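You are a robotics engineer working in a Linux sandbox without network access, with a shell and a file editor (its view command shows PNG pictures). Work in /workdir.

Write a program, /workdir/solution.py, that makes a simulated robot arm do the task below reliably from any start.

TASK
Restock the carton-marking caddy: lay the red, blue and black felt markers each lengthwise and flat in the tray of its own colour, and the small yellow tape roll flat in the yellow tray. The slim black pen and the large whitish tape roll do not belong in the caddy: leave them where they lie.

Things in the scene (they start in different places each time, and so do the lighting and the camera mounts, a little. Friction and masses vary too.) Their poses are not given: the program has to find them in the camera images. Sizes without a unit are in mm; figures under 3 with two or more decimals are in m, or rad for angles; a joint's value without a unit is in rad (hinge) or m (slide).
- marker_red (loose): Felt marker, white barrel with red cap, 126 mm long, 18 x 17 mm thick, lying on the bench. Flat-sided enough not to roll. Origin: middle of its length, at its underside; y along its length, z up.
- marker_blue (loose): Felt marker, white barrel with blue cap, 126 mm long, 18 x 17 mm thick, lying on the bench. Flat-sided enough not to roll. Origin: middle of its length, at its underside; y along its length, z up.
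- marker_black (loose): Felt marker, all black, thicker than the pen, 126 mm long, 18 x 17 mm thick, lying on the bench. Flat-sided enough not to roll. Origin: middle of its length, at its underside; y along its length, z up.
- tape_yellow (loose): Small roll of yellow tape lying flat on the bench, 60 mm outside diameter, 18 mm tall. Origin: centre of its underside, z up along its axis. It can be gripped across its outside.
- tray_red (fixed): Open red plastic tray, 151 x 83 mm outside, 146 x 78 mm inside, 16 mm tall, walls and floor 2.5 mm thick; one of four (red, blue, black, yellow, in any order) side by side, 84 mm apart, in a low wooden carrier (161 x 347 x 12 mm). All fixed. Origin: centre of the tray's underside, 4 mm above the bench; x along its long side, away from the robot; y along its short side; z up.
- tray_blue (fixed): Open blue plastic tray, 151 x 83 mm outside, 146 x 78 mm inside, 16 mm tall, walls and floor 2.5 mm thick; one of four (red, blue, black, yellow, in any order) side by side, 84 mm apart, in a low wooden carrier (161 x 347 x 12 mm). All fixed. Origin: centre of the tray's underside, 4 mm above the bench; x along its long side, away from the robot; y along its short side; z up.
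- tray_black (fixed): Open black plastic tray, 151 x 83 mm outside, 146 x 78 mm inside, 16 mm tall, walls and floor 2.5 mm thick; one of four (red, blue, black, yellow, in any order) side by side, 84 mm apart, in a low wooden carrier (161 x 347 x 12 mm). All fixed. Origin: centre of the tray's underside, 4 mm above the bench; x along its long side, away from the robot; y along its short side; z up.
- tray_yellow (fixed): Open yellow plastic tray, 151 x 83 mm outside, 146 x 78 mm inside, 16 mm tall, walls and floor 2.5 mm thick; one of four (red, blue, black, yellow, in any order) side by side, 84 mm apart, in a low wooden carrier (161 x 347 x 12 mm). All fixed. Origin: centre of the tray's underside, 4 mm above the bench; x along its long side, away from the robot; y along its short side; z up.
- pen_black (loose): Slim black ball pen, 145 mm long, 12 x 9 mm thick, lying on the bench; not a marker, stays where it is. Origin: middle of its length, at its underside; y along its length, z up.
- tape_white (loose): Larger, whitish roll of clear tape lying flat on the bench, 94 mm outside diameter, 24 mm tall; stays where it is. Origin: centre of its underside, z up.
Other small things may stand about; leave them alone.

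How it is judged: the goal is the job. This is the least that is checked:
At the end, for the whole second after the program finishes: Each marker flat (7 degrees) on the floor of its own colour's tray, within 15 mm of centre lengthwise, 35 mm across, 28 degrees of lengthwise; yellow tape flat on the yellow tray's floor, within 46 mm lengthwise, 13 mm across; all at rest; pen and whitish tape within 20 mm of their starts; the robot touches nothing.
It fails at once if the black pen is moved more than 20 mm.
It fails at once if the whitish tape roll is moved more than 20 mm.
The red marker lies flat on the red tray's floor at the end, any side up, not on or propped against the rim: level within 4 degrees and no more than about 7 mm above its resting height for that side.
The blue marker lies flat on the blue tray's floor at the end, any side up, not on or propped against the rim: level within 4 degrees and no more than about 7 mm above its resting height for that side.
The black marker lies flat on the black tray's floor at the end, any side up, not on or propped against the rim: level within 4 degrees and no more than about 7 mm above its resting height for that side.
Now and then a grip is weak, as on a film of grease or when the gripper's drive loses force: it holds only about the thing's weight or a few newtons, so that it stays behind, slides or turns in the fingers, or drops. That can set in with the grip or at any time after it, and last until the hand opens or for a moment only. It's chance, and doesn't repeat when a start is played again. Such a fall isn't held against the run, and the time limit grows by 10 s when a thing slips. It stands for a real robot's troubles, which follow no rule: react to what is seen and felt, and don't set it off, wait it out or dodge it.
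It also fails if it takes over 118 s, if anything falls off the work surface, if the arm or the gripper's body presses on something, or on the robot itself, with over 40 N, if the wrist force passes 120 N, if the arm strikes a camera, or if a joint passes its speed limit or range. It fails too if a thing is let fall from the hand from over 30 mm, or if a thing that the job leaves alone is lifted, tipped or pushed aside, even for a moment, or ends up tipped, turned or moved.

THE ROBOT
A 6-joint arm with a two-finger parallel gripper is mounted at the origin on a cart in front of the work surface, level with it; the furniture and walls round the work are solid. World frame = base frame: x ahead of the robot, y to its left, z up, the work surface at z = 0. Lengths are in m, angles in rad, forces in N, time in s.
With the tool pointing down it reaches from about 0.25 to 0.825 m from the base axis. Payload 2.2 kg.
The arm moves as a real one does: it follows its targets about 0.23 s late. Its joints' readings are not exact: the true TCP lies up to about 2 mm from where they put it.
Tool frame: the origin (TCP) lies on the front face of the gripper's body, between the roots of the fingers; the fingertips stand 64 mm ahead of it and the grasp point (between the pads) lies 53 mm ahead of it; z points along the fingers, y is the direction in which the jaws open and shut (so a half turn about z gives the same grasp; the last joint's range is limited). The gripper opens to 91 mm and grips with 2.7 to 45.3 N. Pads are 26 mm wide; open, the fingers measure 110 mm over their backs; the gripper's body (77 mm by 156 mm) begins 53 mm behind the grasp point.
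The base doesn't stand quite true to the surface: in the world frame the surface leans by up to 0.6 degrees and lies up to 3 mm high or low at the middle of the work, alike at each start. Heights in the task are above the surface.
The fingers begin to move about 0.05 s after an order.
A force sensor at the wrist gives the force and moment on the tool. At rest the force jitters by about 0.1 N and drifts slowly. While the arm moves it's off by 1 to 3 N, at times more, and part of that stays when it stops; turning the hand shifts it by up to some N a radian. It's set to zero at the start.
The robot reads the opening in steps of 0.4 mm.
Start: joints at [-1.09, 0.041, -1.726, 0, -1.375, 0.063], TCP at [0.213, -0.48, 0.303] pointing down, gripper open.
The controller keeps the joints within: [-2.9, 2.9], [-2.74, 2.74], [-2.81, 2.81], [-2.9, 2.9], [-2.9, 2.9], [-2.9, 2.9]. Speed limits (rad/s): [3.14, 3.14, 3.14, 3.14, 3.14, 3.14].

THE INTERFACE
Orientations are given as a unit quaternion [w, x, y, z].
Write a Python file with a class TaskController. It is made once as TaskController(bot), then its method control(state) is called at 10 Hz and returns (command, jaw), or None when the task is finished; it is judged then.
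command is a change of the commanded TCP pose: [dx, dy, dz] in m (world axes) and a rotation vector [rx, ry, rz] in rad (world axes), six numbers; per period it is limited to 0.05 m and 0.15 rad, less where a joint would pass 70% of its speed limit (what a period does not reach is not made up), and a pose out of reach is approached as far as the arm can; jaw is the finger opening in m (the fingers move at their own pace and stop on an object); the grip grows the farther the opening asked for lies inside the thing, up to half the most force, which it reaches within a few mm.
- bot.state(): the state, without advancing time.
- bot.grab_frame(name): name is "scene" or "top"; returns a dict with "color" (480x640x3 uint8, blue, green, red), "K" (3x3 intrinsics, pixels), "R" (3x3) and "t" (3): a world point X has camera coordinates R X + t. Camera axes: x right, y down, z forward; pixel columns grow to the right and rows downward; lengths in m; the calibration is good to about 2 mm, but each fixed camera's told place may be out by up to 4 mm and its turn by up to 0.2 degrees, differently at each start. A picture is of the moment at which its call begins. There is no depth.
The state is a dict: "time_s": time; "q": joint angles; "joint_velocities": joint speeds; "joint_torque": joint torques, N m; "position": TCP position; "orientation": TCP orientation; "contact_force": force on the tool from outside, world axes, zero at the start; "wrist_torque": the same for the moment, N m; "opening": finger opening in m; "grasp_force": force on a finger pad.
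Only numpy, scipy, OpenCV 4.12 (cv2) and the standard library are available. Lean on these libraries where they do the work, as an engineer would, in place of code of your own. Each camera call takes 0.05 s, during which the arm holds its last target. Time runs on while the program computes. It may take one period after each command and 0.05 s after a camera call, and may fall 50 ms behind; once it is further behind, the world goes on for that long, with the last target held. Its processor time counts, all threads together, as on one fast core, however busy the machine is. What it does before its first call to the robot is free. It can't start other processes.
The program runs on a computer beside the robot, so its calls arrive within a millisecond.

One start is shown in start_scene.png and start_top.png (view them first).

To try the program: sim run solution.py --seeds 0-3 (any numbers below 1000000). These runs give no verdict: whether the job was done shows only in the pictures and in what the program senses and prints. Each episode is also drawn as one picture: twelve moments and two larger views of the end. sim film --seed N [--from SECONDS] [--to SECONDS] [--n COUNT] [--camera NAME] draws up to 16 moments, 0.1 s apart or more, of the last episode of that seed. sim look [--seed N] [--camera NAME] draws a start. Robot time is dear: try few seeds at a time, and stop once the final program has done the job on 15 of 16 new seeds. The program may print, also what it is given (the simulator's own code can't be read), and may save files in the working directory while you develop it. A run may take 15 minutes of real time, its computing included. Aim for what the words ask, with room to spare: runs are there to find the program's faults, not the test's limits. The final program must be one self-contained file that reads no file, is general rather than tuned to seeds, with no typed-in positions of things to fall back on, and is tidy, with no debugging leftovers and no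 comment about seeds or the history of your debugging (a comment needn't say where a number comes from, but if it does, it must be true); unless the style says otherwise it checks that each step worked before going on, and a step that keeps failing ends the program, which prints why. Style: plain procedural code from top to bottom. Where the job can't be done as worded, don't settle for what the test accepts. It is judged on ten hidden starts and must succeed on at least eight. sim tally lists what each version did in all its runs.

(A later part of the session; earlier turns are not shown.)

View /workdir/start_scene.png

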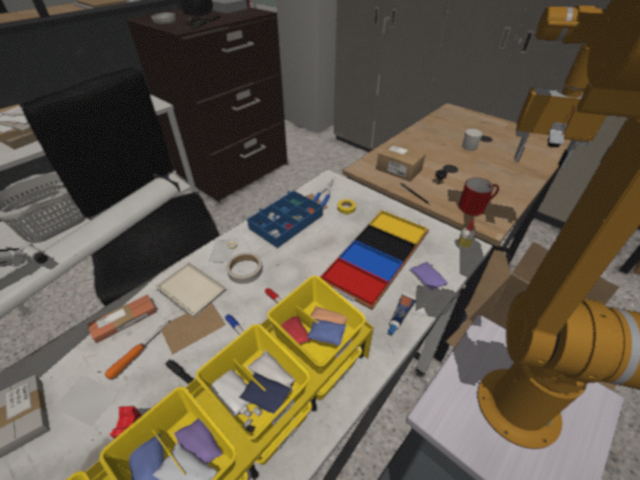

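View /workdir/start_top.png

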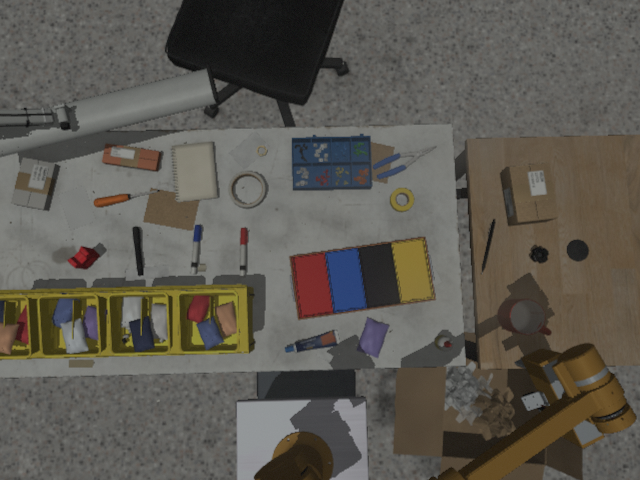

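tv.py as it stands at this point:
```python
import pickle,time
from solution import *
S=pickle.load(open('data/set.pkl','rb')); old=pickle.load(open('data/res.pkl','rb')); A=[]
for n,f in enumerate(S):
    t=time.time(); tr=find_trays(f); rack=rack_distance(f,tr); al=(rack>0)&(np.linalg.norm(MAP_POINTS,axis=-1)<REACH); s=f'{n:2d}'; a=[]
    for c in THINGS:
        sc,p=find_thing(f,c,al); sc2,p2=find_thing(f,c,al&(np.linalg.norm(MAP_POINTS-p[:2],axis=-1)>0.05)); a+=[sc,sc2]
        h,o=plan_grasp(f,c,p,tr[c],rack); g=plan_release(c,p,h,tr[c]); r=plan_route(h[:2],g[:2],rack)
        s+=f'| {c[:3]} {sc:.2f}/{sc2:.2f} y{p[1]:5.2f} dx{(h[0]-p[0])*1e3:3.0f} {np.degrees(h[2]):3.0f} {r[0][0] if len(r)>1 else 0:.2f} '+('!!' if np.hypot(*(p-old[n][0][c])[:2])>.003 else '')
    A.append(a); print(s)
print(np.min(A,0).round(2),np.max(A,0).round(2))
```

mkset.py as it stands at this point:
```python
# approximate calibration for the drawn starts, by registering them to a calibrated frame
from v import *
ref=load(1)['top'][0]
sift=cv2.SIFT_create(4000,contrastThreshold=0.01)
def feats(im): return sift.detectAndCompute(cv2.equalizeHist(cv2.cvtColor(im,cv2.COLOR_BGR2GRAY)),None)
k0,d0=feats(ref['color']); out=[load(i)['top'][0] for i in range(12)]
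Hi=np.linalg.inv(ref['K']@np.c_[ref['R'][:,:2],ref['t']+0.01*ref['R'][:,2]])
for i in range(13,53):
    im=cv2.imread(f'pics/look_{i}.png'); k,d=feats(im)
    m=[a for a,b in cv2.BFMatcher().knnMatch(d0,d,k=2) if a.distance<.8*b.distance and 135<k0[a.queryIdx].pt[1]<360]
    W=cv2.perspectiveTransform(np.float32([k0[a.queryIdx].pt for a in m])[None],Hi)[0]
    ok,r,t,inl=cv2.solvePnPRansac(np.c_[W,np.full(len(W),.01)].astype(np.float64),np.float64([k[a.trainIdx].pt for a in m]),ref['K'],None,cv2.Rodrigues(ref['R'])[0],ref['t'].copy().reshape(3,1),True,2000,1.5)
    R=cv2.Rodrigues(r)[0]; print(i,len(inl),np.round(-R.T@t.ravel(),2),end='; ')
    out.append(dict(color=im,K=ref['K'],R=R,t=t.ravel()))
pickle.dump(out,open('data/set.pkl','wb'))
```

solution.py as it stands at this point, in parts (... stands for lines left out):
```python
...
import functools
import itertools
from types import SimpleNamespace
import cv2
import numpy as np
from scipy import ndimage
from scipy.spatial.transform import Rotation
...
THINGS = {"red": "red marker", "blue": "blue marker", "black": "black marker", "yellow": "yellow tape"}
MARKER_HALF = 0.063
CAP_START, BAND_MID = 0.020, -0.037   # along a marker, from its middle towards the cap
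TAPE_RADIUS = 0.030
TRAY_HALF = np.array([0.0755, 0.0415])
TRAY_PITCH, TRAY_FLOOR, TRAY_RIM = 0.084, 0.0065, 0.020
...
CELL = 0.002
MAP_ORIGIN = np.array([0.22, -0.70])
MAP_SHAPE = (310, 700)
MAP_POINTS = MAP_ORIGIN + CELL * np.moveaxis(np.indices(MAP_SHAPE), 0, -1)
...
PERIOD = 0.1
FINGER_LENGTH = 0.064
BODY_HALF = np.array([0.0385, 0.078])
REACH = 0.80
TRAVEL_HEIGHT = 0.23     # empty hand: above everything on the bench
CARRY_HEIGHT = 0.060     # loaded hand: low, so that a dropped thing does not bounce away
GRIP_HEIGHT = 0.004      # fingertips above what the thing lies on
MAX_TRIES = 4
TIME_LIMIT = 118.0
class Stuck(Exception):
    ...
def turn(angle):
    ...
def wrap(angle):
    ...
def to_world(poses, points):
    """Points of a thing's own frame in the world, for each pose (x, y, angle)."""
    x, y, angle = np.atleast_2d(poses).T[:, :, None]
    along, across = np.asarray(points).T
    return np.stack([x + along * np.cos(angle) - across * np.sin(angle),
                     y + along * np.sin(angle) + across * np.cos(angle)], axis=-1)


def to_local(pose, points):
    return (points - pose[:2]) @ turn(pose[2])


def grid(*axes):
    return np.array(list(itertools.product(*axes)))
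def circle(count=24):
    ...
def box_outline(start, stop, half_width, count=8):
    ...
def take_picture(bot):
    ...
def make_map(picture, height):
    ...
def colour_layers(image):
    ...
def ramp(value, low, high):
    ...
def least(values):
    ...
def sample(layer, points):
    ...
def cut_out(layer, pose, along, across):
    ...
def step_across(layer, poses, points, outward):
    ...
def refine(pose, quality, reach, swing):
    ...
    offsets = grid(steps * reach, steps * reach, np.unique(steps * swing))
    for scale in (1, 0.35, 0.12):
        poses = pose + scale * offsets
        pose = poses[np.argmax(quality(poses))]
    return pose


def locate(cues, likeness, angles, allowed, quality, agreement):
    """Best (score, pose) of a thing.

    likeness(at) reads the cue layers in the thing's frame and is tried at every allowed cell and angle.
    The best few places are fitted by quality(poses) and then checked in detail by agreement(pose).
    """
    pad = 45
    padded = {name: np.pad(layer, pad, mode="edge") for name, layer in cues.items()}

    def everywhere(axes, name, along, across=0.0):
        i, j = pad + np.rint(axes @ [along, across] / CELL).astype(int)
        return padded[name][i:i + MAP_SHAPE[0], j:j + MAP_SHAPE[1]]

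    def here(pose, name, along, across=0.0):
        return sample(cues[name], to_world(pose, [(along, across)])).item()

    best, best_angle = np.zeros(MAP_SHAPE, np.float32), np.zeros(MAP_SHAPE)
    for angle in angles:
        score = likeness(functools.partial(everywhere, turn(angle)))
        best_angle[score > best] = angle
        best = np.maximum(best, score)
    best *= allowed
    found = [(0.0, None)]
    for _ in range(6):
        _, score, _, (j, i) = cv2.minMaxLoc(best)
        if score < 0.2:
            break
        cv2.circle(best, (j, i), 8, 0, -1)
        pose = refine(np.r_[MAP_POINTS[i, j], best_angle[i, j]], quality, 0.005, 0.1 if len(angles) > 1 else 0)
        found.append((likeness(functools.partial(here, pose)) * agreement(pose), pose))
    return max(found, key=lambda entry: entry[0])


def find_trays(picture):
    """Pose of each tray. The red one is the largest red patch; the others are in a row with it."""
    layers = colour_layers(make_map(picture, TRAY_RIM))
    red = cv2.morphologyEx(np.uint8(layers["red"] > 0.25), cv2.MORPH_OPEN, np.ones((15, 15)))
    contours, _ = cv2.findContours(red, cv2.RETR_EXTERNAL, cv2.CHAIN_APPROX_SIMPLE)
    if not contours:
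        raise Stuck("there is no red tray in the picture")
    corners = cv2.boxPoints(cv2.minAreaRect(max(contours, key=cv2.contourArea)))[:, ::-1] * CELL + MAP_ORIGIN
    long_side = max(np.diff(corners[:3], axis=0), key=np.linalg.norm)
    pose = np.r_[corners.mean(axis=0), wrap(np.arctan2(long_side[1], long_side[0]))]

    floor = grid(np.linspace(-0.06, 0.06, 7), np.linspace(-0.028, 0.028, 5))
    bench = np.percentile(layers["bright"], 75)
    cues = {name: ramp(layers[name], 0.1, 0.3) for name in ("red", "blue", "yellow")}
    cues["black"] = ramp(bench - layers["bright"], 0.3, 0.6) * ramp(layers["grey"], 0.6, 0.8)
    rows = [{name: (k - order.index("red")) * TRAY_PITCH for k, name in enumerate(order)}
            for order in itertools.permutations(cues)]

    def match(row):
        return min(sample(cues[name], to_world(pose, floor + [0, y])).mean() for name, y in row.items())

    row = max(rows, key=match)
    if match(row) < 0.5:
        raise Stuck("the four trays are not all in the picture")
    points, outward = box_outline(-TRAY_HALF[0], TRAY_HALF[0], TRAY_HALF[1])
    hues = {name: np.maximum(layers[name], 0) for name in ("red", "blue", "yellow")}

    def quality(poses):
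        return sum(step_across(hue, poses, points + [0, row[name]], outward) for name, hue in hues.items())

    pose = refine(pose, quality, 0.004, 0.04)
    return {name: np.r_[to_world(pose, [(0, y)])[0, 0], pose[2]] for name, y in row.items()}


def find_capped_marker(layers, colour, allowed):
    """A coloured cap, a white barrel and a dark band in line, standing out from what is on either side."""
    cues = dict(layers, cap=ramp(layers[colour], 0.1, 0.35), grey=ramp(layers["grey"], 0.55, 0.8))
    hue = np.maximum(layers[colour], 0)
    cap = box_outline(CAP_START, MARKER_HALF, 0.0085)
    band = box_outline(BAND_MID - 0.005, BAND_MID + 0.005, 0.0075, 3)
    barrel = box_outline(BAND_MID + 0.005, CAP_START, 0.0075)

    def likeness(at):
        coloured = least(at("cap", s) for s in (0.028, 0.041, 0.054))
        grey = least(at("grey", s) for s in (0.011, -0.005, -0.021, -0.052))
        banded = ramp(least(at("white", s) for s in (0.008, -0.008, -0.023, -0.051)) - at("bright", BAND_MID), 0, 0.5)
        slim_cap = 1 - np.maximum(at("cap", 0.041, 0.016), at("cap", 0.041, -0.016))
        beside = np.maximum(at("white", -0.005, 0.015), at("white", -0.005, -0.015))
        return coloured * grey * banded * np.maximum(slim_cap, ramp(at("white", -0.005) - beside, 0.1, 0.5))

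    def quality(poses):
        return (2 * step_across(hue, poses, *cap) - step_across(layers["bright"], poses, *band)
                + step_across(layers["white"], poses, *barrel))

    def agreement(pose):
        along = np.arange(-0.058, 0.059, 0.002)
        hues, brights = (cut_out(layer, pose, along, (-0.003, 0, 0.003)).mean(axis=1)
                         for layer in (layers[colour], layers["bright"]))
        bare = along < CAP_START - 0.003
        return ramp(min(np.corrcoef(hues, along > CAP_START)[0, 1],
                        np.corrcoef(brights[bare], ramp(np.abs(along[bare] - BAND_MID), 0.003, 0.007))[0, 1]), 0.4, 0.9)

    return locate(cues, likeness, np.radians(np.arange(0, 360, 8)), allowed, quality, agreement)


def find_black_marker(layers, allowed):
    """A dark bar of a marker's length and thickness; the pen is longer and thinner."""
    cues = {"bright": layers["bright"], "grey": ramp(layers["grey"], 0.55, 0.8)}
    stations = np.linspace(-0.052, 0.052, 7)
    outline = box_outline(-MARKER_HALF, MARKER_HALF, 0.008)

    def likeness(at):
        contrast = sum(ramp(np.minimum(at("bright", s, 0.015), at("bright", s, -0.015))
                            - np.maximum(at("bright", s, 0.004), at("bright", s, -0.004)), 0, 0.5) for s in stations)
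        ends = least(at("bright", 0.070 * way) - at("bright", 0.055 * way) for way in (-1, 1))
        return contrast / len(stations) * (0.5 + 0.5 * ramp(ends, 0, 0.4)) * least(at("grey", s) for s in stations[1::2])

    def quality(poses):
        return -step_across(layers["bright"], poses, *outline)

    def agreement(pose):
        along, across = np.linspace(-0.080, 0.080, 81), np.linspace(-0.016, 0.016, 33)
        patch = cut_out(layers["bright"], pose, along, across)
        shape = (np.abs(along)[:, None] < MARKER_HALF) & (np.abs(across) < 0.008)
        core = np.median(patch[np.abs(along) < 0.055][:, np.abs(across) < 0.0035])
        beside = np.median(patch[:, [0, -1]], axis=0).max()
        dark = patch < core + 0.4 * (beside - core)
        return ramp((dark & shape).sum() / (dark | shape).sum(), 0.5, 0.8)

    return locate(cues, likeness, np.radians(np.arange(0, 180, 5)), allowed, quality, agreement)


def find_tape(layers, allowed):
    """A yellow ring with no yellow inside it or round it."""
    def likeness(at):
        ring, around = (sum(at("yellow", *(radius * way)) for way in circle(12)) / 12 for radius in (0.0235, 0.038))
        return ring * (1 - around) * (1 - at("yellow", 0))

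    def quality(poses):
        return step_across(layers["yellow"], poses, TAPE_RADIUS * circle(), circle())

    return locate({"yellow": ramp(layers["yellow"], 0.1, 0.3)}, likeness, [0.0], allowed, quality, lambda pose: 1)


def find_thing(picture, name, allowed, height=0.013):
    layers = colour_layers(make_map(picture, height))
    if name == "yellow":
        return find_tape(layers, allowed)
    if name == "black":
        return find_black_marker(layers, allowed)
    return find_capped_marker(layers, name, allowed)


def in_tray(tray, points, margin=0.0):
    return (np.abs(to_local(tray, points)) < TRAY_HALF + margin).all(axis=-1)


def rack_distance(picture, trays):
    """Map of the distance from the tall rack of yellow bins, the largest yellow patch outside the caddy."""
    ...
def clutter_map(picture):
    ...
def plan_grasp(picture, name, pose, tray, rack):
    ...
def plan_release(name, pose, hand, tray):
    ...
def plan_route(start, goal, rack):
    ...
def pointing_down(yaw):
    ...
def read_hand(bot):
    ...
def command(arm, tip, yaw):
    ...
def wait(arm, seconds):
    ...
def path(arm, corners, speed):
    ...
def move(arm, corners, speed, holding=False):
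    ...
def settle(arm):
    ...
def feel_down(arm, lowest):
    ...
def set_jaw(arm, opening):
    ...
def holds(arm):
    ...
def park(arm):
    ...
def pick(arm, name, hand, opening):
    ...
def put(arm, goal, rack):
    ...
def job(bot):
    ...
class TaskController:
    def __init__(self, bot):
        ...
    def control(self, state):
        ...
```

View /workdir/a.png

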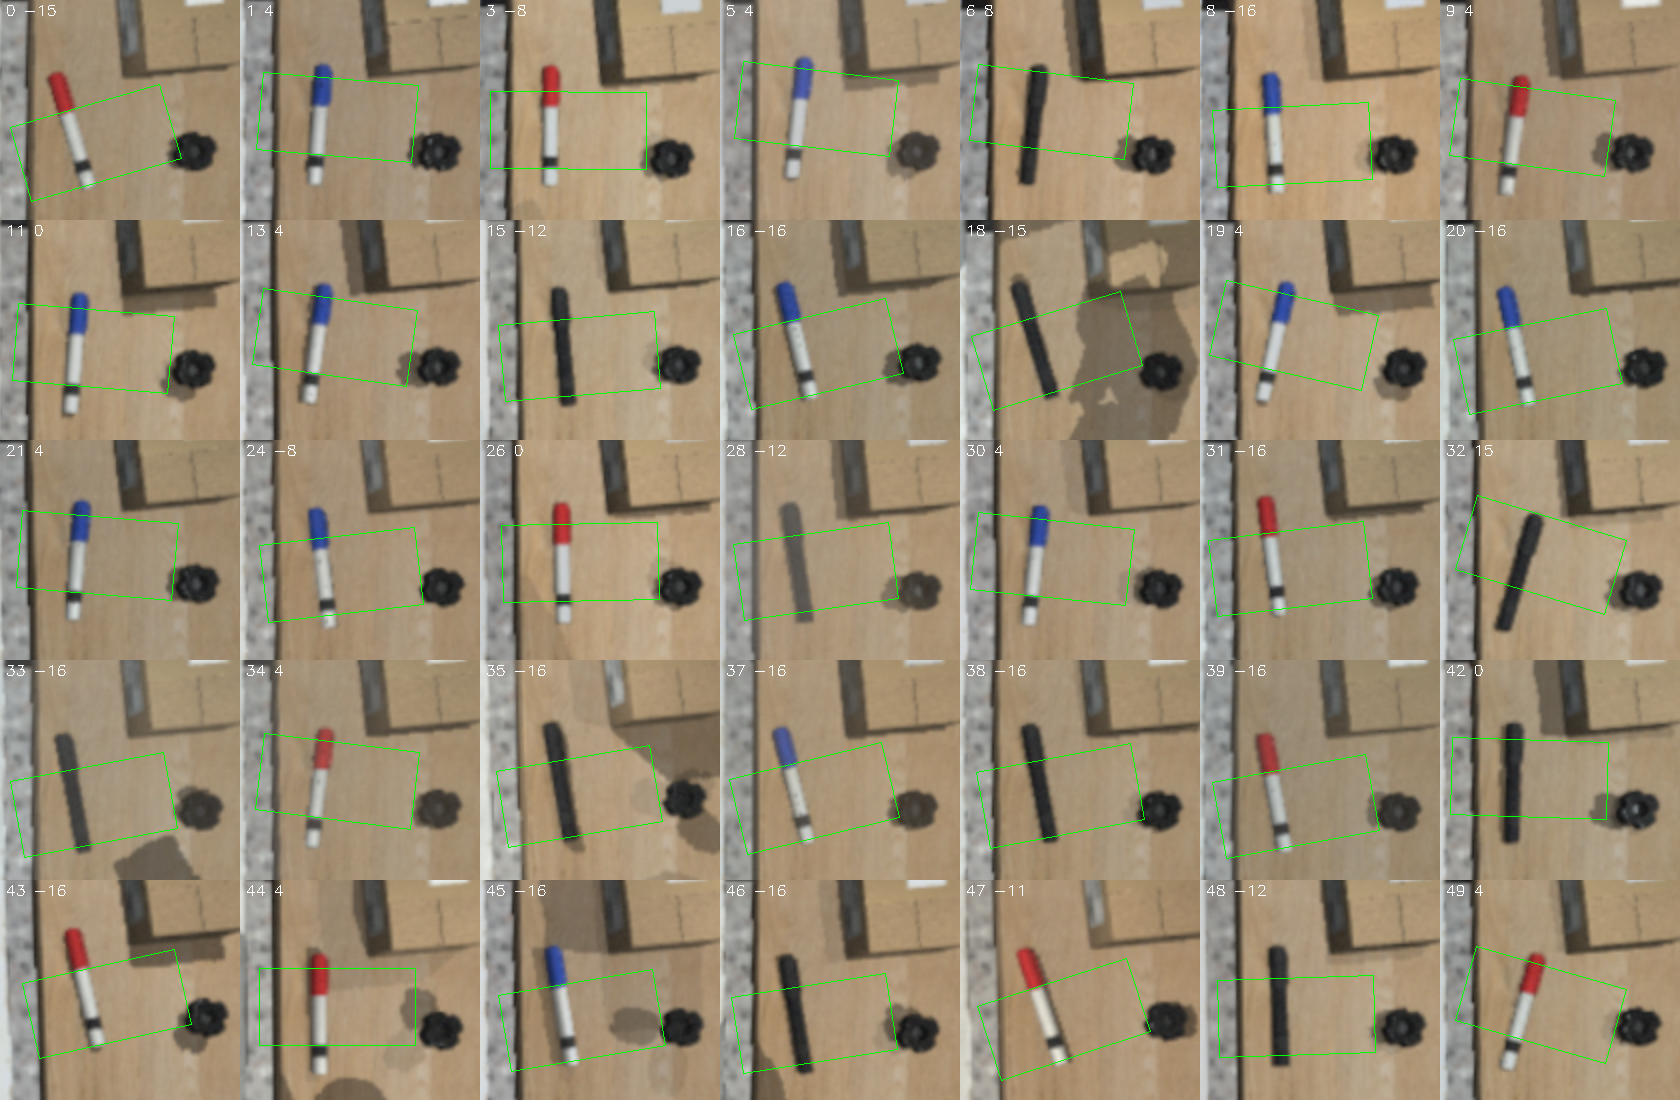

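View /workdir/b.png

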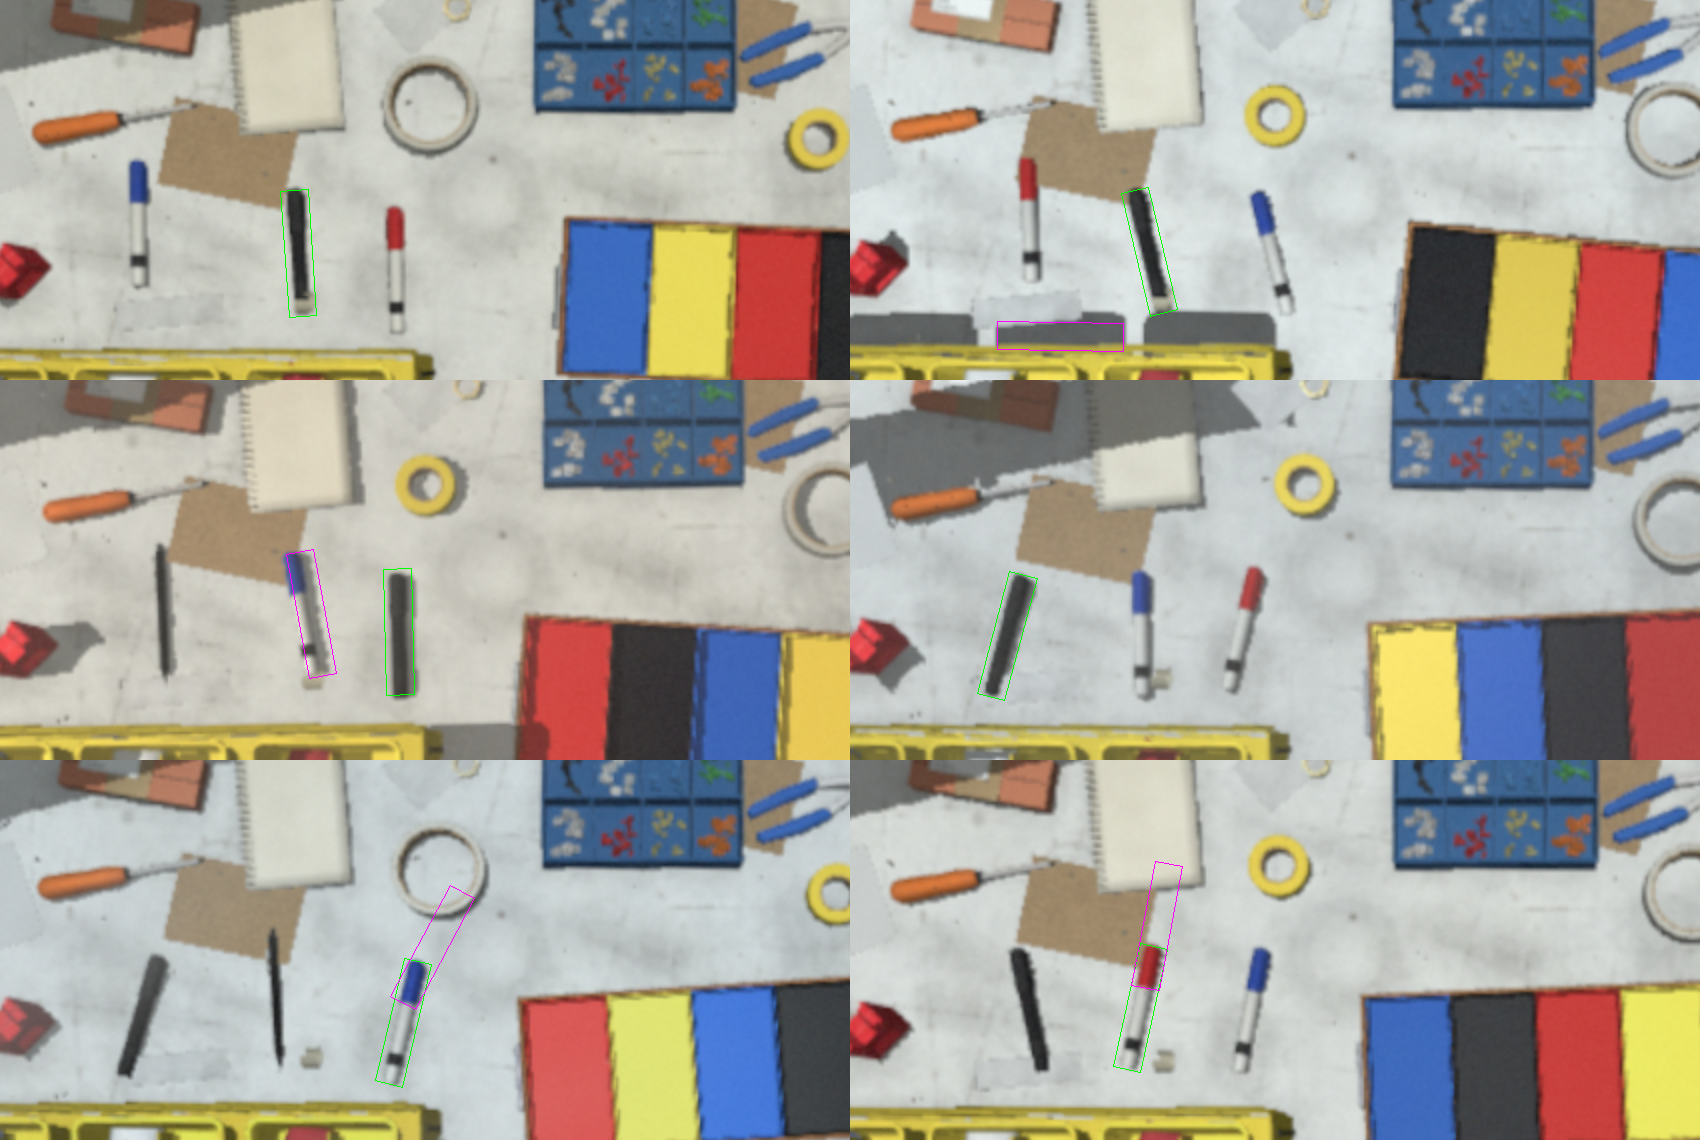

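```bash
cd /workdir; (for s in $(seq 140 239); do sim look --seed $s --camera top; done) | awk '{print $2}' > looks.txt; sed -i "s/^for i in range(13,53):/for i in [f'pics\/look_{k}.png' for k in range(13,53)]+open('looks.txt').read().split():/; s/cv2.imread(f'pics\/look_{i}.png')/cv2.imread(i)/; s/; print(i,len(inl).*$//" mkset.py; python3 mkset.py
python3 - <<'E'
s=open('solution.py').read()
a=s.index('def find_capped_marker('); b=s.index('def find_tape(')
s=s[:a]+'''def find_capped_marker(layers, colour, allowed):
    """A coloured cap, a white barrel and a dark band in line, standing out from what is on either side."""
    cues = dict(layers, cap=ramp(layers[colour], 0.1, 0.35), grey=ramp(layers["grey"], 0.55, 0.8))
    hue = np.maximum(layers[colour], 0)
    cap = box_outline(CAP_START, MARKER_HALF, 0.0085)
    band = box_outline(BAND_MID - 0.005, BAND_MID + 0.005, 0.0075, 3)
    barrel = box_outline(BAND_MID + 0.005, CAP_START, 0.0075)

    def likeness(at):
        coloured = least(at("cap", s) for s in (0.028, 0.041, 0.054))
        grey = least(at("grey", s) for s in (0.011, -0.005, -0.021))
        banded = ramp(least(at("white", s) for s in (0.008, -0.008, -0.020)) - at("bright", BAND_MID), -0.2, 0.6)
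        slim_cap = 1 - np.maximum(at("cap", 0.041, 0.016), at("cap", 0.041, -0.016))
        beside = np.maximum(at("white", -0.005, 0.015), at("white", -0.005, -0.015))
        return coloured * grey * banded * np.maximum(slim_cap, ramp(at("white", -0.005) - beside, 0.1, 0.5))

    def quality(poses):
        return (2 * step_across(hue, poses, *cap) - step_across(layers["bright"], poses, *band)
                + step_across(layers["white"], poses, *barrel))

    def agreement(pose):
        """The colour ends where the cap does, and the barrel is shaded as a round thing is."""
        along = np.arange(-0.058, 0.059, 0.002)
        hues = cut_out(layers[colour], pose, along, (-0.003, 0, 0.003)).mean(axis=1)
        section = np.median(cut_out(layers["white"], pose, np.linspace(-0.028, 0.016, 12), np.linspace(-0.01, 0.01, 11)), axis=0)
        ridge = section[3:8].max() - (section[:4].min() + section[7:].min()) / 2
        DBG.append(ridge)
        return ramp(np.corrcoef(hues, along > CAP_START)[0, 1], 0.5, 0.9) * ramp(ridge, 0.0, 0.15)

    return locate(cues, likeness, np.radians(np.arange(0, 360, 8)), allowed, quality, agreement)


def find_black_marker(layers, allowed, black):
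    """A bar of a marker's length and thickness, about as dark as the black tray. The pen is longer and thinner."""
    cues = {"bright": layers["bright"], "dark": ramp(layers["grey"], 0.55, 0.8) * ramp(black - layers["bright"], -0.8, -0.45)}
    stations = np.linspace(-0.045, 0.045, 7)
    outline = box_outline(-MARKER_HALF, MARKER_HALF, 0.008)
    along, across = np.linspace(-0.090, 0.090, 181), np.linspace(-0.016, 0.016, 65)

    def likeness(at):
        contrast = sum(ramp(np.minimum(at("bright", s, 0.015), at("bright", s, -0.015))
                            - np.maximum(at("bright", s, 0.004), at("bright", s, -0.004)), 0, 0.5) for s in stations)
        ends = least(at("bright", 0.070 * way) - at("bright", 0.052 * way) for way in (-1, 1))
        return contrast / len(stations) * (0.7 + 0.3 * ramp(ends, 0, 0.4)) * least(at("dark", s) for s in stations[1::2])

    def quality(poses):
        return -step_across(layers["bright"], poses, *outline)

    def measure(pose):
        """Thickness of the dark bar, and where along the axis it ends."""
        patch = cut_out(layers["bright"], pose, along, across)
        middle = np.median(patch[np.abs(along) < 0.045], axis=0)
        dark = patch < middle.min() + 0.45 * (middle.max() - middle.min())
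        runs, _ = ndimage.label(dark[:, np.abs(across) < 0.004].any(axis=1))
        return np.median(dark[np.abs(along) < 0.045].sum(axis=1)) * 0.0005, along[runs == runs[90]][[0, -1]]

    def agreement(pose):
        width, ends = measure(pose)
        DBG.append((width,np.ptp(ends),sample(layers["bright"],pose[None,:2])[0]-black))
        return ramp(width, 0.0105, 0.013) * ramp(0.024 - width, 0, 0.004) * ramp(np.ptp(ends), 0.085, 0.1)

    score, pose = locate(cues, likeness, np.radians(np.arange(0, 180, 5)), allowed, quality, agreement)
    if score > 0:
        _, ends = measure(pose)
        if np.ptp(ends) < 2 * MARKER_HALF - 0.007:
            # One end is hidden. The true one is that beyond which the surface looks as it does to the side.
            beyond = cut_out(layers["white"], pose, ends + (-0.007, 0.007), (-0.02, 0, 0.02))
            true_end = np.argmin(np.abs(np.diff(beyond, axis=1)).min(axis=1))
            pose[:2] = to_world(pose, [(ends[true_end] + (MARKER_HALF, -MARKER_HALF)[true_end], 0)])[0, 0]
    return score, pose

DBG=[]
'''+s[b:]
s=s.replace("def find_thing(picture, name, allowed, height=0.013):","def find_thing(picture, name, allowed, trays, height=0.013):")
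s=s.replace("return find_black_marker(layers, allowed)","""tray_floor = cut_out(layers["bright"], trays["black"], np.linspace(-0.06, 0.06, 13), np.linspace(-0.03, 0.03, 7))
        return find_black_marker(layers, allowed, np.percentile(tray_floor, 70))""")
open('solution.py','w').write(s)
E
cat > tv.py <<'E'
import pickle,time,solution
from solution import *
from multiprocessing import Pool
cv2.setNumThreads(1)
S=pickle.load(open('data/set.pkl','rb'))
def one(n):
    f=S[n]; tr=find_trays(f); rack=rack_distance(f,tr); al=(rack>0)&(np.linalg.norm(MAP_POINTS,axis=-1)<REACH); r={}
    for c in THINGS:
        sc,p=find_thing(f,c,al,tr); sc2,p2=find_thing(f,c,al&(np.linalg.norm(MAP_POINTS-p[:2],axis=-1)>0.06),tr)
        D=getattr(solution,'DBG',[]); D.clear(); find_thing(f,c,np.linalg.norm(MAP_POINTS-p[:2],axis=-1)<0.004,tr)
        r[c]=(sc,p,sc2,p2,D[0] if D else 0)
    return r,tr
R=Pool(4).map(one,range(len(S))); pickle.dump(R,open('data/res2.pkl','wb'))
for c in THINGS:
    a=np.array([[r[c][0],r[c][2]] for r,_ in R]); d=np.array([r[c][4] for r,_ in R]); P=np.array([r[c][1] for r,_ in R])
    print(c,'lowest',[(int(i),round(float(a[i,0]),2)) for i in np.argsort(a[:,0])[:5]],'false',[(int(i),round(float(a[i,1]),2),R[i][0][c][3][:2].round(2).tolist()) for i in np.argsort(-a[:,1])[:4]],'\n  dbg',np.percentile(d,[0,5,50,100],axis=0).round(3).tolist(),'\n  range',P.min(0).round(3),P.max(0).round(3))
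def px(p): return np.rint(((p-MAP_ORIGIN)[...,::-1]/CELL+.5)*2-.5).astype(np.int32)
T=[]
for n,(r,tr) in enumerate(R):
    for c in ('red','blue','black'):
        p=r[c][1]
        if (abs(p[1]-.25)<.03 and p[0]<.546) or r[c][0]<.8:
            d=cv2.resize(np.uint8(np.clip(make_map(S[n],0.013)*1.7,0,255)),None,fx=2,fy=2)
            cv2.polylines(d,[px(to_world(p,np.array([(-1,-1),(1,-1),(1,1),(-1,1)])*[.063,.016])[0])],True,(0,255,0))
            u,v=px(p[:2]); t=d[v-90:v+90,u-45:u+45][::-1,::-1].copy(); cv2.putText(t,f'{n} {r[c][0]:.2f}',(2,12),0,.45,(0,0,255)); T.append(t)
while len(T)%17: T.append(0*T[0])
cv2.imwrite('a.png',np.vstack([np.hstack(T[i:i+17]) for i in range(0,len(T),17)]))
E
python3 tv.py
```

View /workdir/a.png

```text
red lowest [(23, 0.45), (63, 0.55), (52, 0.59), (117, 0.66), (10, 0.74)] false [(127, 0.98, [0.62, 0.24]), (36, 0.82, [0.61, 0.24]), (139, 0.71, [0.61, 0.24]), (87, 0.69, [0.61, 0.24])] 
  dbg [0.086, 0.143, 0.253, 0.789] 
  range [ 0.507 -0.495 -0.143] [0.574 0.403 6.271]
blue lowest [(146, 0.45), (111, 0.5), (117, 0.51), (84, 0.57), (89, 0.62)] false [(130, 0.81, [0.61, 0.25]), (140, 0.71, [0.63, 0.39]), (132, 0.7, [0.62, 0.24]), (8, 0.66, [0.69, -0.22])] 
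  dbg [0.068, 0.15, 0.257, 0.749] 
  range [ 0.506 -0.501 -0.139] [0.57 0.41 6.21]
black lowest [(103, 0.54), (40, 0.7), (2, 0.87), (119, 0.88), (129, 0.89)] false [(132, 1.0, [0.51, -0.49]), (136, 0.89, [0.26, 0.35]), (14, 0.86, [0.25, 0.3]), (55, 0.71, [0.44, 0.31])] 
  dbg [[0.013, 0.109, -0.666], [0.014, 0.121, -0.449], [0.014, 0.123, -0.144], [0.018, 0.131, 0.542]] 
  range [ 0.249 -0.494 -0.086] [0.565 0.407 3.117]
yellow lowest [(0, 1.0), (1, 1.0), (2, 1.0), (3, 1.0), (4, 1.0)] false [(40, 0.35, [0.44, 0.41]), (12, 0.35, [0.44, 0.43]), (55, 0.35, [0.44, 0.24]), (75, 0.35, [0.25, 0.2])] 
  dbg [0.0, 0.0, 0.0, 0.0] 
  range [ 0.635 -0.294  0.   ] [0.688 0.125 0.   ]
```

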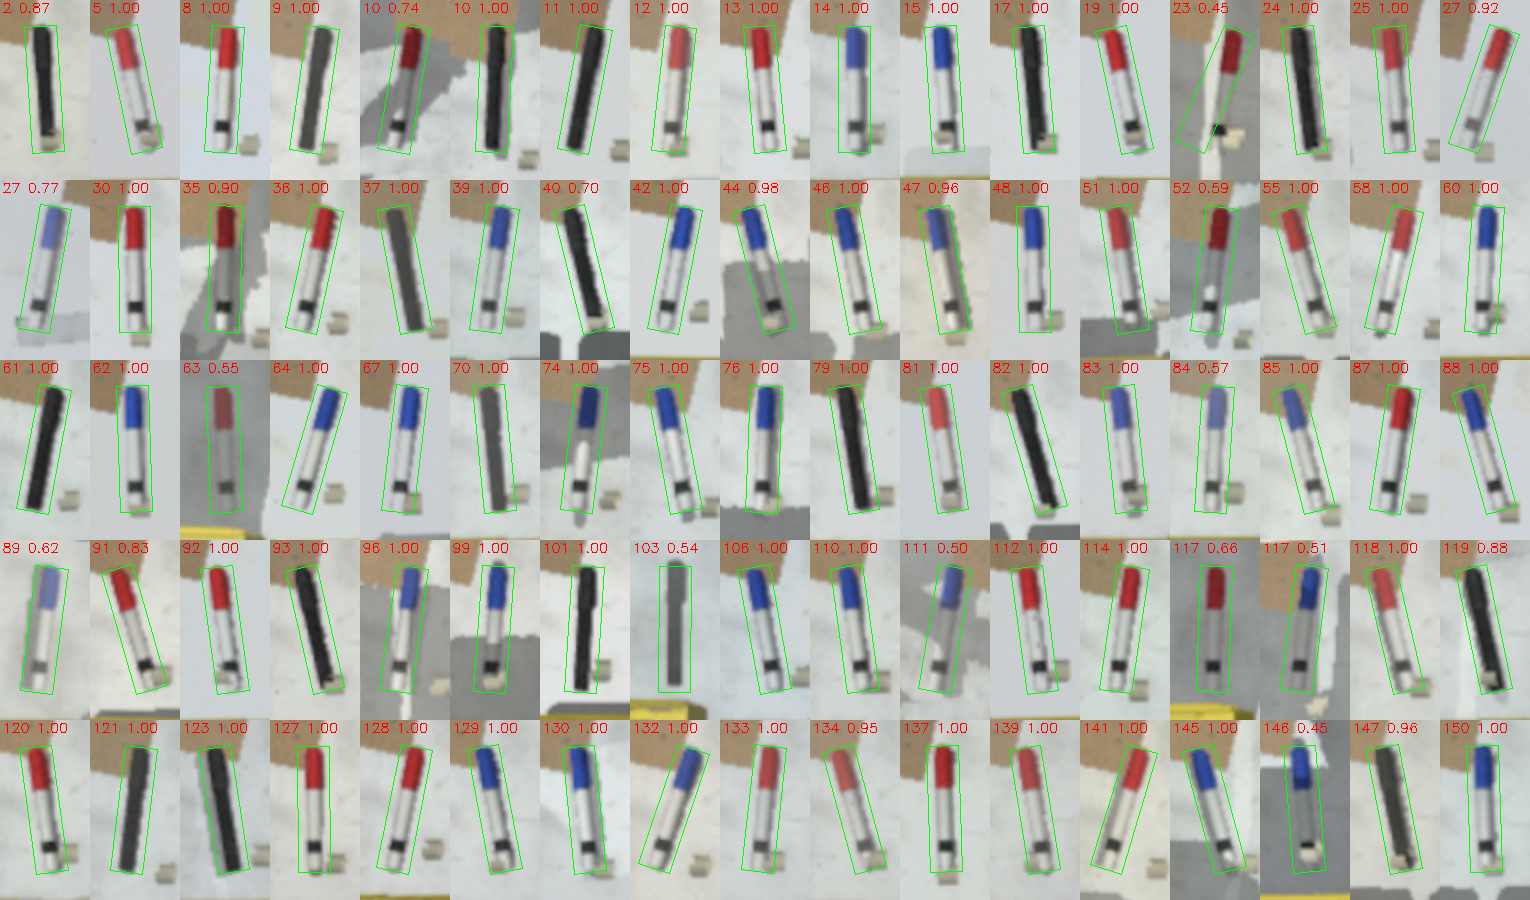

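```bash
cd /workdir; python3 - <<'E'
s=open('solution.py').read()
def rep(a,b):
    global s
    assert s.count(a)==1,a
    s=s.replace(a,b)
rep("def find_capped_marker(layers, colour, allowed):","def find_capped_marker(layers, colour, allowed, black):")
rep('cap=ramp(layers[colour], 0.1, 0.35), grey','cap=ramp(layers[colour], 0.08, 0.27), grey')
rep('+ step_across(layers["white"], poses, *barrel))','+ 2 * step_across(layers["grey"], poses, *barrel))')
rep('''least(at("white", s) for s in (0.008, -0.008, -0.020)) - at("bright", BAND_MID), -0.2, 0.6)''','''least(at("white", s) for s in (0.008, -0.008, -0.020)) - at("bright", BAND_MID), -0.2, 0.4)''')
a=s.index('        """The colour ends where'); b=s.index("    return locate(cues, likeness, np.radians(np.arange(0, 360")
s=s[:a]+'''        """The colour ends where the cap does, the band is really black, and the barrel is shaded as round."""
        along = np.arange(-0.058, 0.059, 0.002)
        hues = cut_out(layers[colour], pose, along, (-0.003, 0, 0.003)).mean(axis=1)
        section = np.median(cut_out(layers["white"], pose, np.linspace(-0.028, 0.016, 12), np.linspace(-0.01, 0.01, 11)), axis=0)
        ridge = section[3:8].max() - (section[:4].min() + section[7:].min()) / 2
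        darkest = np.percentile(cut_out(layers["bright"], pose, BAND_MID + np.array([-0.002, 0, 0.002]), np.linspace(-0.005, 0.005, 5)), 25)
        blackness = (section[5] - darkest) / max(section[5] - black, 0.3)
        DBG.append((ridge,blackness))
        return (ramp(np.corrcoef(hues, along > CAP_START)[0, 1], 0.5, 0.9) * ramp(blackness, 0.1, 0.8)
                * ramp(ridge, -0.15, 0.15))

'''+s[b:]
rep('''        dark = patch < middle.min() + 0.45 * (middle.max() - middle.min())
        runs, _ = ndimage.label(dark[:, np.abs(across) < 0.004].any(axis=1))
        return np.median(dark[np.abs(along) < 0.045].sum(axis=1)) * 0.0005, along[runs == runs[90]][[0, -1]]''',
'''        level = (patch - middle.min()) / (np.ptp(middle) + 1e-6)
        runs, _ = ndimage.label(level[:, np.abs(across) < 0.004].min(axis=1) < 0.55)
        width = np.median((level[np.abs(along) < 0.045] < 0.45).sum(axis=1)) * (across[1] - across[0])
        return width, along[runs == runs[len(along) // 2]][[0, -1]]''')
rep("2 * MARKER_HALF - 0.007","2 * MARKER_HALF - 0.009")
rep("ramp(np.ptp(ends), 0.085, 0.1)","ramp(np.ptp(ends), 0.085, 0.1) * ramp(0.15 - np.ptp(ends), 0, 0.018)")
a=s.index('    if name == "black":\n        tray_floor'); b=s.index("def in_tray")
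s=s[:a]+'''    tray_floor = cut_out(layers["bright"], trays["black"], np.linspace(-0.06, 0.06, 13), np.linspace(-0.03, 0.03, 7))
    black = np.median(tray_floor)
    if name == "black":
        return find_black_marker(layers, allowed, black)
    return find_capped_marker(layers, name, allowed, black)


'''+s[b:]
open('solution.py','w').write(s)
E
sed -i 's/(rack>0)/(rack>0.03)/' tv.py; python3 tv.py
```

View /workdir/a.png

```text
red lowest [(27, 0.56), (23, 0.68), (52, 0.79), (63, 0.8), (117, 0.83)] false [(62, 0.71, [0.27, -0.64]), (127, 0.69, [0.62, 0.24]), (106, 0.53, [0.28, -0.63]), (36, 0.51, [0.61, 0.24])] 
  dbg [[0.053, 0.494], [0.144, 0.837], [0.252, 1.084], [0.794, 2.292]] 
  range [ 0.507 -0.494 -0.147] [0.574 0.403 6.206]
blue lowest [(89, 0.45), (146, 0.73), (117, 0.75), (111, 0.79), (84, 0.79)] false [(8, 0.83, [0.69, -0.22]), (48, 0.74, [0.69, -0.22]), (6, 0.73, [0.69, -0.22]), (36, 0.71, [0.69, -0.22])] 
  dbg [[0.068, 0.443], [0.15, 0.81], [0.254, 0.992], [0.738, 2.356]] 
  range [ 0.506 -0.5   -0.147] [0.57  0.41  6.173]
black lowest [(103, 0.51), (40, 0.7), (95, 0.78), (27, 0.78), (2, 0.87)] false [(58, 0.32, [0.64, 0.47]), (3, 0.3, [0.25, -0.42]), (25, 0.29, [0.23, -0.44]), (28, 0.28, [0.23, -0.44])] 
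  dbg [[0.013, 0.11, -0.622], [0.014, 0.122, -0.433], [0.015, 0.124, -0.127], [0.018, 0.136, 0.553]] 
  range [ 0.505 -0.494 -0.086] [0.565 0.407 3.117]
yellow lowest [(0, 1.0), (1, 1.0), (2, 1.0), (3, 1.0), (4, 1.0)] false [(41, 0.32, [0.37, -0.18]), (75, 0.31, [0.36, -0.31]), (104, 0.29, [0.41, -0.13]), (58, 0.29, [0.55, -0.31])] 
  dbg [0.0, 0.0, 0.0, 0.0] 
  range [ 0.635 -0.294  0.   ] [0.688 0.125 0.   ]
```

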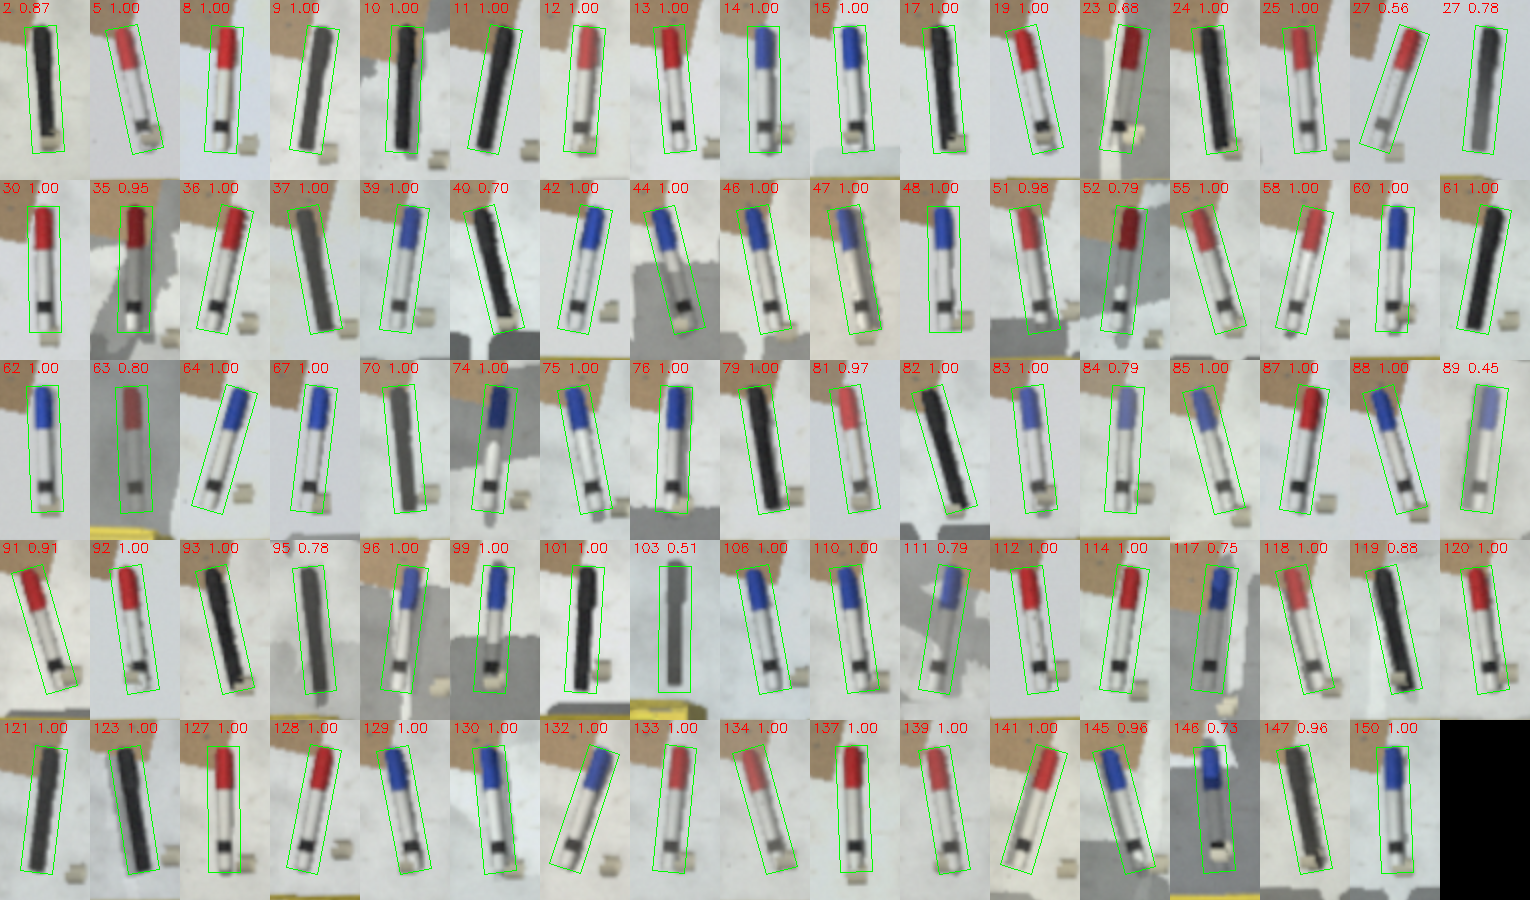

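```bash
cd /workdir; python3 - <<'E'
s=open('solution.py').read()
def rep(a,b):
    global s
    assert s.count(a)==1,a
    s=s.replace(a,b)
a=s.index('    score, pose = locate(cues, likeness, np.radians(np.arange(0, 180, 5))'); b=s.index("DBG=[]")
s=s[:a]+'''    def fit(pose):
        pose = refine(pose, quality, 0.005, 0.1)
        _, ends = measure(pose)
        if np.ptp(ends) > 2 * MARKER_HALF - 0.009:
            return refine(slid(pose, ends.mean()), quality, 0.004, 0.03)
        # One end is hidden. The true one is that beyond which the surface looks as it does to the side.
        beyond = cut_out(layers["white"], pose, ends + (-0.007, 0.007), (-0.02, 0, 0.02))
        true_end = np.argmin(np.abs(np.diff(beyond, axis=1)).min(axis=1))
        return slid(pose, ends[true_end] + (MARKER_HALF, -MARKER_HALF)[true_end])

    return locate(cues, likeness, np.radians(np.arange(0, 180, 5)), allowed, fit, agreement)

'''+s[b:]
rep("def to_local(",'''def slid(pose, along, across=0.0):
    return np.r_[pose[:2] + turn(pose[2]) @ (along, across), pose[2]]


def to_local(''')
rep("np.r_[to_world(pose, [(0, y)])[0, 0], pose[2]]","slid(pose, 0, y)")
rep("def locate(cues, likeness, angles, allowed, quality, agreement):","def locate(cues, likeness, angles, allowed, fit, agreement=lambda pose: 1):")
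rep("are fitted by quality(poses) and then","are made exact by fit(pose) and then")
rep("refine(np.r_[MAP_POINTS[i, j], best_angle[i, j]], quality, 0.005, 0.1 if len(angles) > 1 else 0)","fit(np.r_[MAP_POINTS[i, j], best_angle[i, j]])")
rep("np.radians(np.arange(0, 360, 8)), allowed, quality, agreement)","np.radians(np.arange(0, 360, 8)), allowed,\n                  lambda pose: refine(pose, quality, 0.005, 0.1), agreement)")
rep("[0.0], allowed, quality, lambda pose: 1)","[0.0], allowed,\n                  lambda pose: refine(pose, quality, 0.005, 0))")
rep('''1 - np.maximum(at("cap", 0.041, 0.016), at("cap", 0.041, -0.016))''','''least(1 - at("cap", s, w) for s, w in ((0.041, 0.017), (0.041, -0.017), (0.072, 0)))''')
rep('''        DBG.append((ridge,blackness))
''','''        whiteness = np.percentile(cut_out(layers["grey"], pose, np.linspace(-0.028, 0.014, 12), (-0.004, 0, 0.004)), 15)
        DBG.append((ridge,blackness,whiteness,np.corrcoef(hues, along > CAP_START)[0, 1]))
''')
open('solution.py','w').write(s)
E
python3 tv.py; cat > tf.py <<'E'
import pickle
from solution import *
import solution
S=pickle.load(open('data/set.pkl','rb')); R=pickle.load(open('data/res2.pkl','rb'))
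def px(p): return np.rint(((p-MAP_ORIGIN)[...,::-1]/CELL+.5)*2-.5).astype(np.int32)
T=[]
for c in ('red','blue'):
    for n in np.argsort([-r[c][2] for r,_ in R])[:8]:
        p=R[n][0][c][3]; DBG.clear(); find_thing(S[n],c,np.linalg.norm(MAP_POINTS-p[:2],axis=-1)<0.005,R[n][1]); print(c,n,np.round(DBG[:1],2))
        d=cv2.resize(np.uint8(np.clip(make_map(S[n],0.013)*1.7,0,255)),None,fx=2,fy=2)
        cv2.polylines(d,[px(to_world(p,np.array([(-1,-1),(1,-1),(1,1),(-1,1)])*[.063,.016])[0])],True,(0,255,0))
        d=np.pad(d,((100,100),(100,100),(0,0))); u,v=px(p[:2])+100; t=d[v-100:v+100,u-100:u+100][::-1,::-1].copy(); cv2.putText(t,f'{n} {R[n][0][c][2]:.2f}',(2,12),0,.45,(0,0,255)); T.append(t)
cv2.imwrite('b.png',np.vstack([np.hstack(T[:8]),np.hstack(T[8:])]))
E
python3 tf.py
```

View /workdir/b.png

```text
red lowest [(27, 0.56), (23, 0.68), (52, 0.79), (63, 0.8), (117, 0.83)] false [(62, 0.71, [0.27, -0.64]), (127, 0.69, [0.62, 0.24]), (106, 0.53, [0.28, -0.63]), (36, 0.51, [0.61, 0.24])] 
  dbg [[0.053, 0.494, 0.906, 0.971], [0.144, 0.838, 0.944, 0.977], [0.252, 1.084, 0.97, 0.982], [0.794, 2.292, 0.981, 0.988]] 
  range [ 0.507 -0.494 -0.147] [0.574 0.403 6.283]
blue lowest [(89, 0.45), (146, 0.73), (117, 0.75), (111, 0.79), (84, 0.79)] false [(8, 0.83, [0.69, -0.22]), (151, 0.74, [0.69, -0.22]), (48, 0.73, [0.69, -0.22]), (122, 0.71, [0.69, -0.22])] 
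  dbg [[0.068, 0.443, 0.906, 0.966], [0.15, 0.81, 0.942, 0.975], [0.254, 0.992, 0.97, 0.98], [0.738, 2.356, 0.987, 0.989]] 
  range [ 0.506 -0.5   -0.147] [0.57  0.41  6.173]
black lowest [(103, 0.5), (40, 0.73), (95, 0.78), (27, 0.78), (2, 0.88)] false [(55, 1.0, [0.53, 0.14]), (108, 1.0, [0.53, 0.13]), (131, 1.0, [0.55, 0.4]), (40, 0.74, [0.54, 0.25])] 
  dbg [[0.013, 0.11, -0.624], [0.014, 0.122, -0.434], [0.015, 0.124, -0.119], [0.018, 0.136, 0.553]] 
  range [ 0.505 -0.494 -0.087] [0.566 0.407 3.115]
yellow lowest [(0, 1.0), (1, 1.0), (2, 1.0), (3, 1.0), (4, 1.0)] false [(41, 0.32, [0.37, -0.18]), (75, 0.31, [0.36, -0.31]), (104, 0.29, [0.41, -0.13]), (58, 0.29, [0.55, -0.31])] 
  dbg [0.0, 0.0, 0.0, 0.0] 
  range [ 0.635 -0.294  0.   ] [0.688 0.125 0.   ]
red 62 [[0.1  1.14 0.74 0.91]]
red 127 [[0.32 0.58 0.9  0.96]]
red 106 [[0.03 1.18 0.76 0.92]]
red 36 [[0.29 0.46 0.98 0.99]]
red 138 [[0.01 0.76 0.93 0.99]]
red 58 [[0.27 0.55 0.81 0.98]]
red 131 [[0.02 1.66 0.74 0.97]]
red 90 [[0.01 0.99 0.73 0.94]]
blue 8 [[0.43 0.83 0.73 0.89]]
blue 151 [[0.38 1.14 0.71 0.89]]
blue 48 [[0.36 1.57 0.7  0.89]]
blue 122 [[0.38 0.95 0.71 0.89]]
blue 12 [[0.28 0.8  0.76 0.91]]
blue 100 [[0.41 0.97 0.7  0.88]]
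blue 6 [[0.36 1.1  0.71 0.87]]
blue 109 [[0.25 0.68 0.77 0.9 ]]
```

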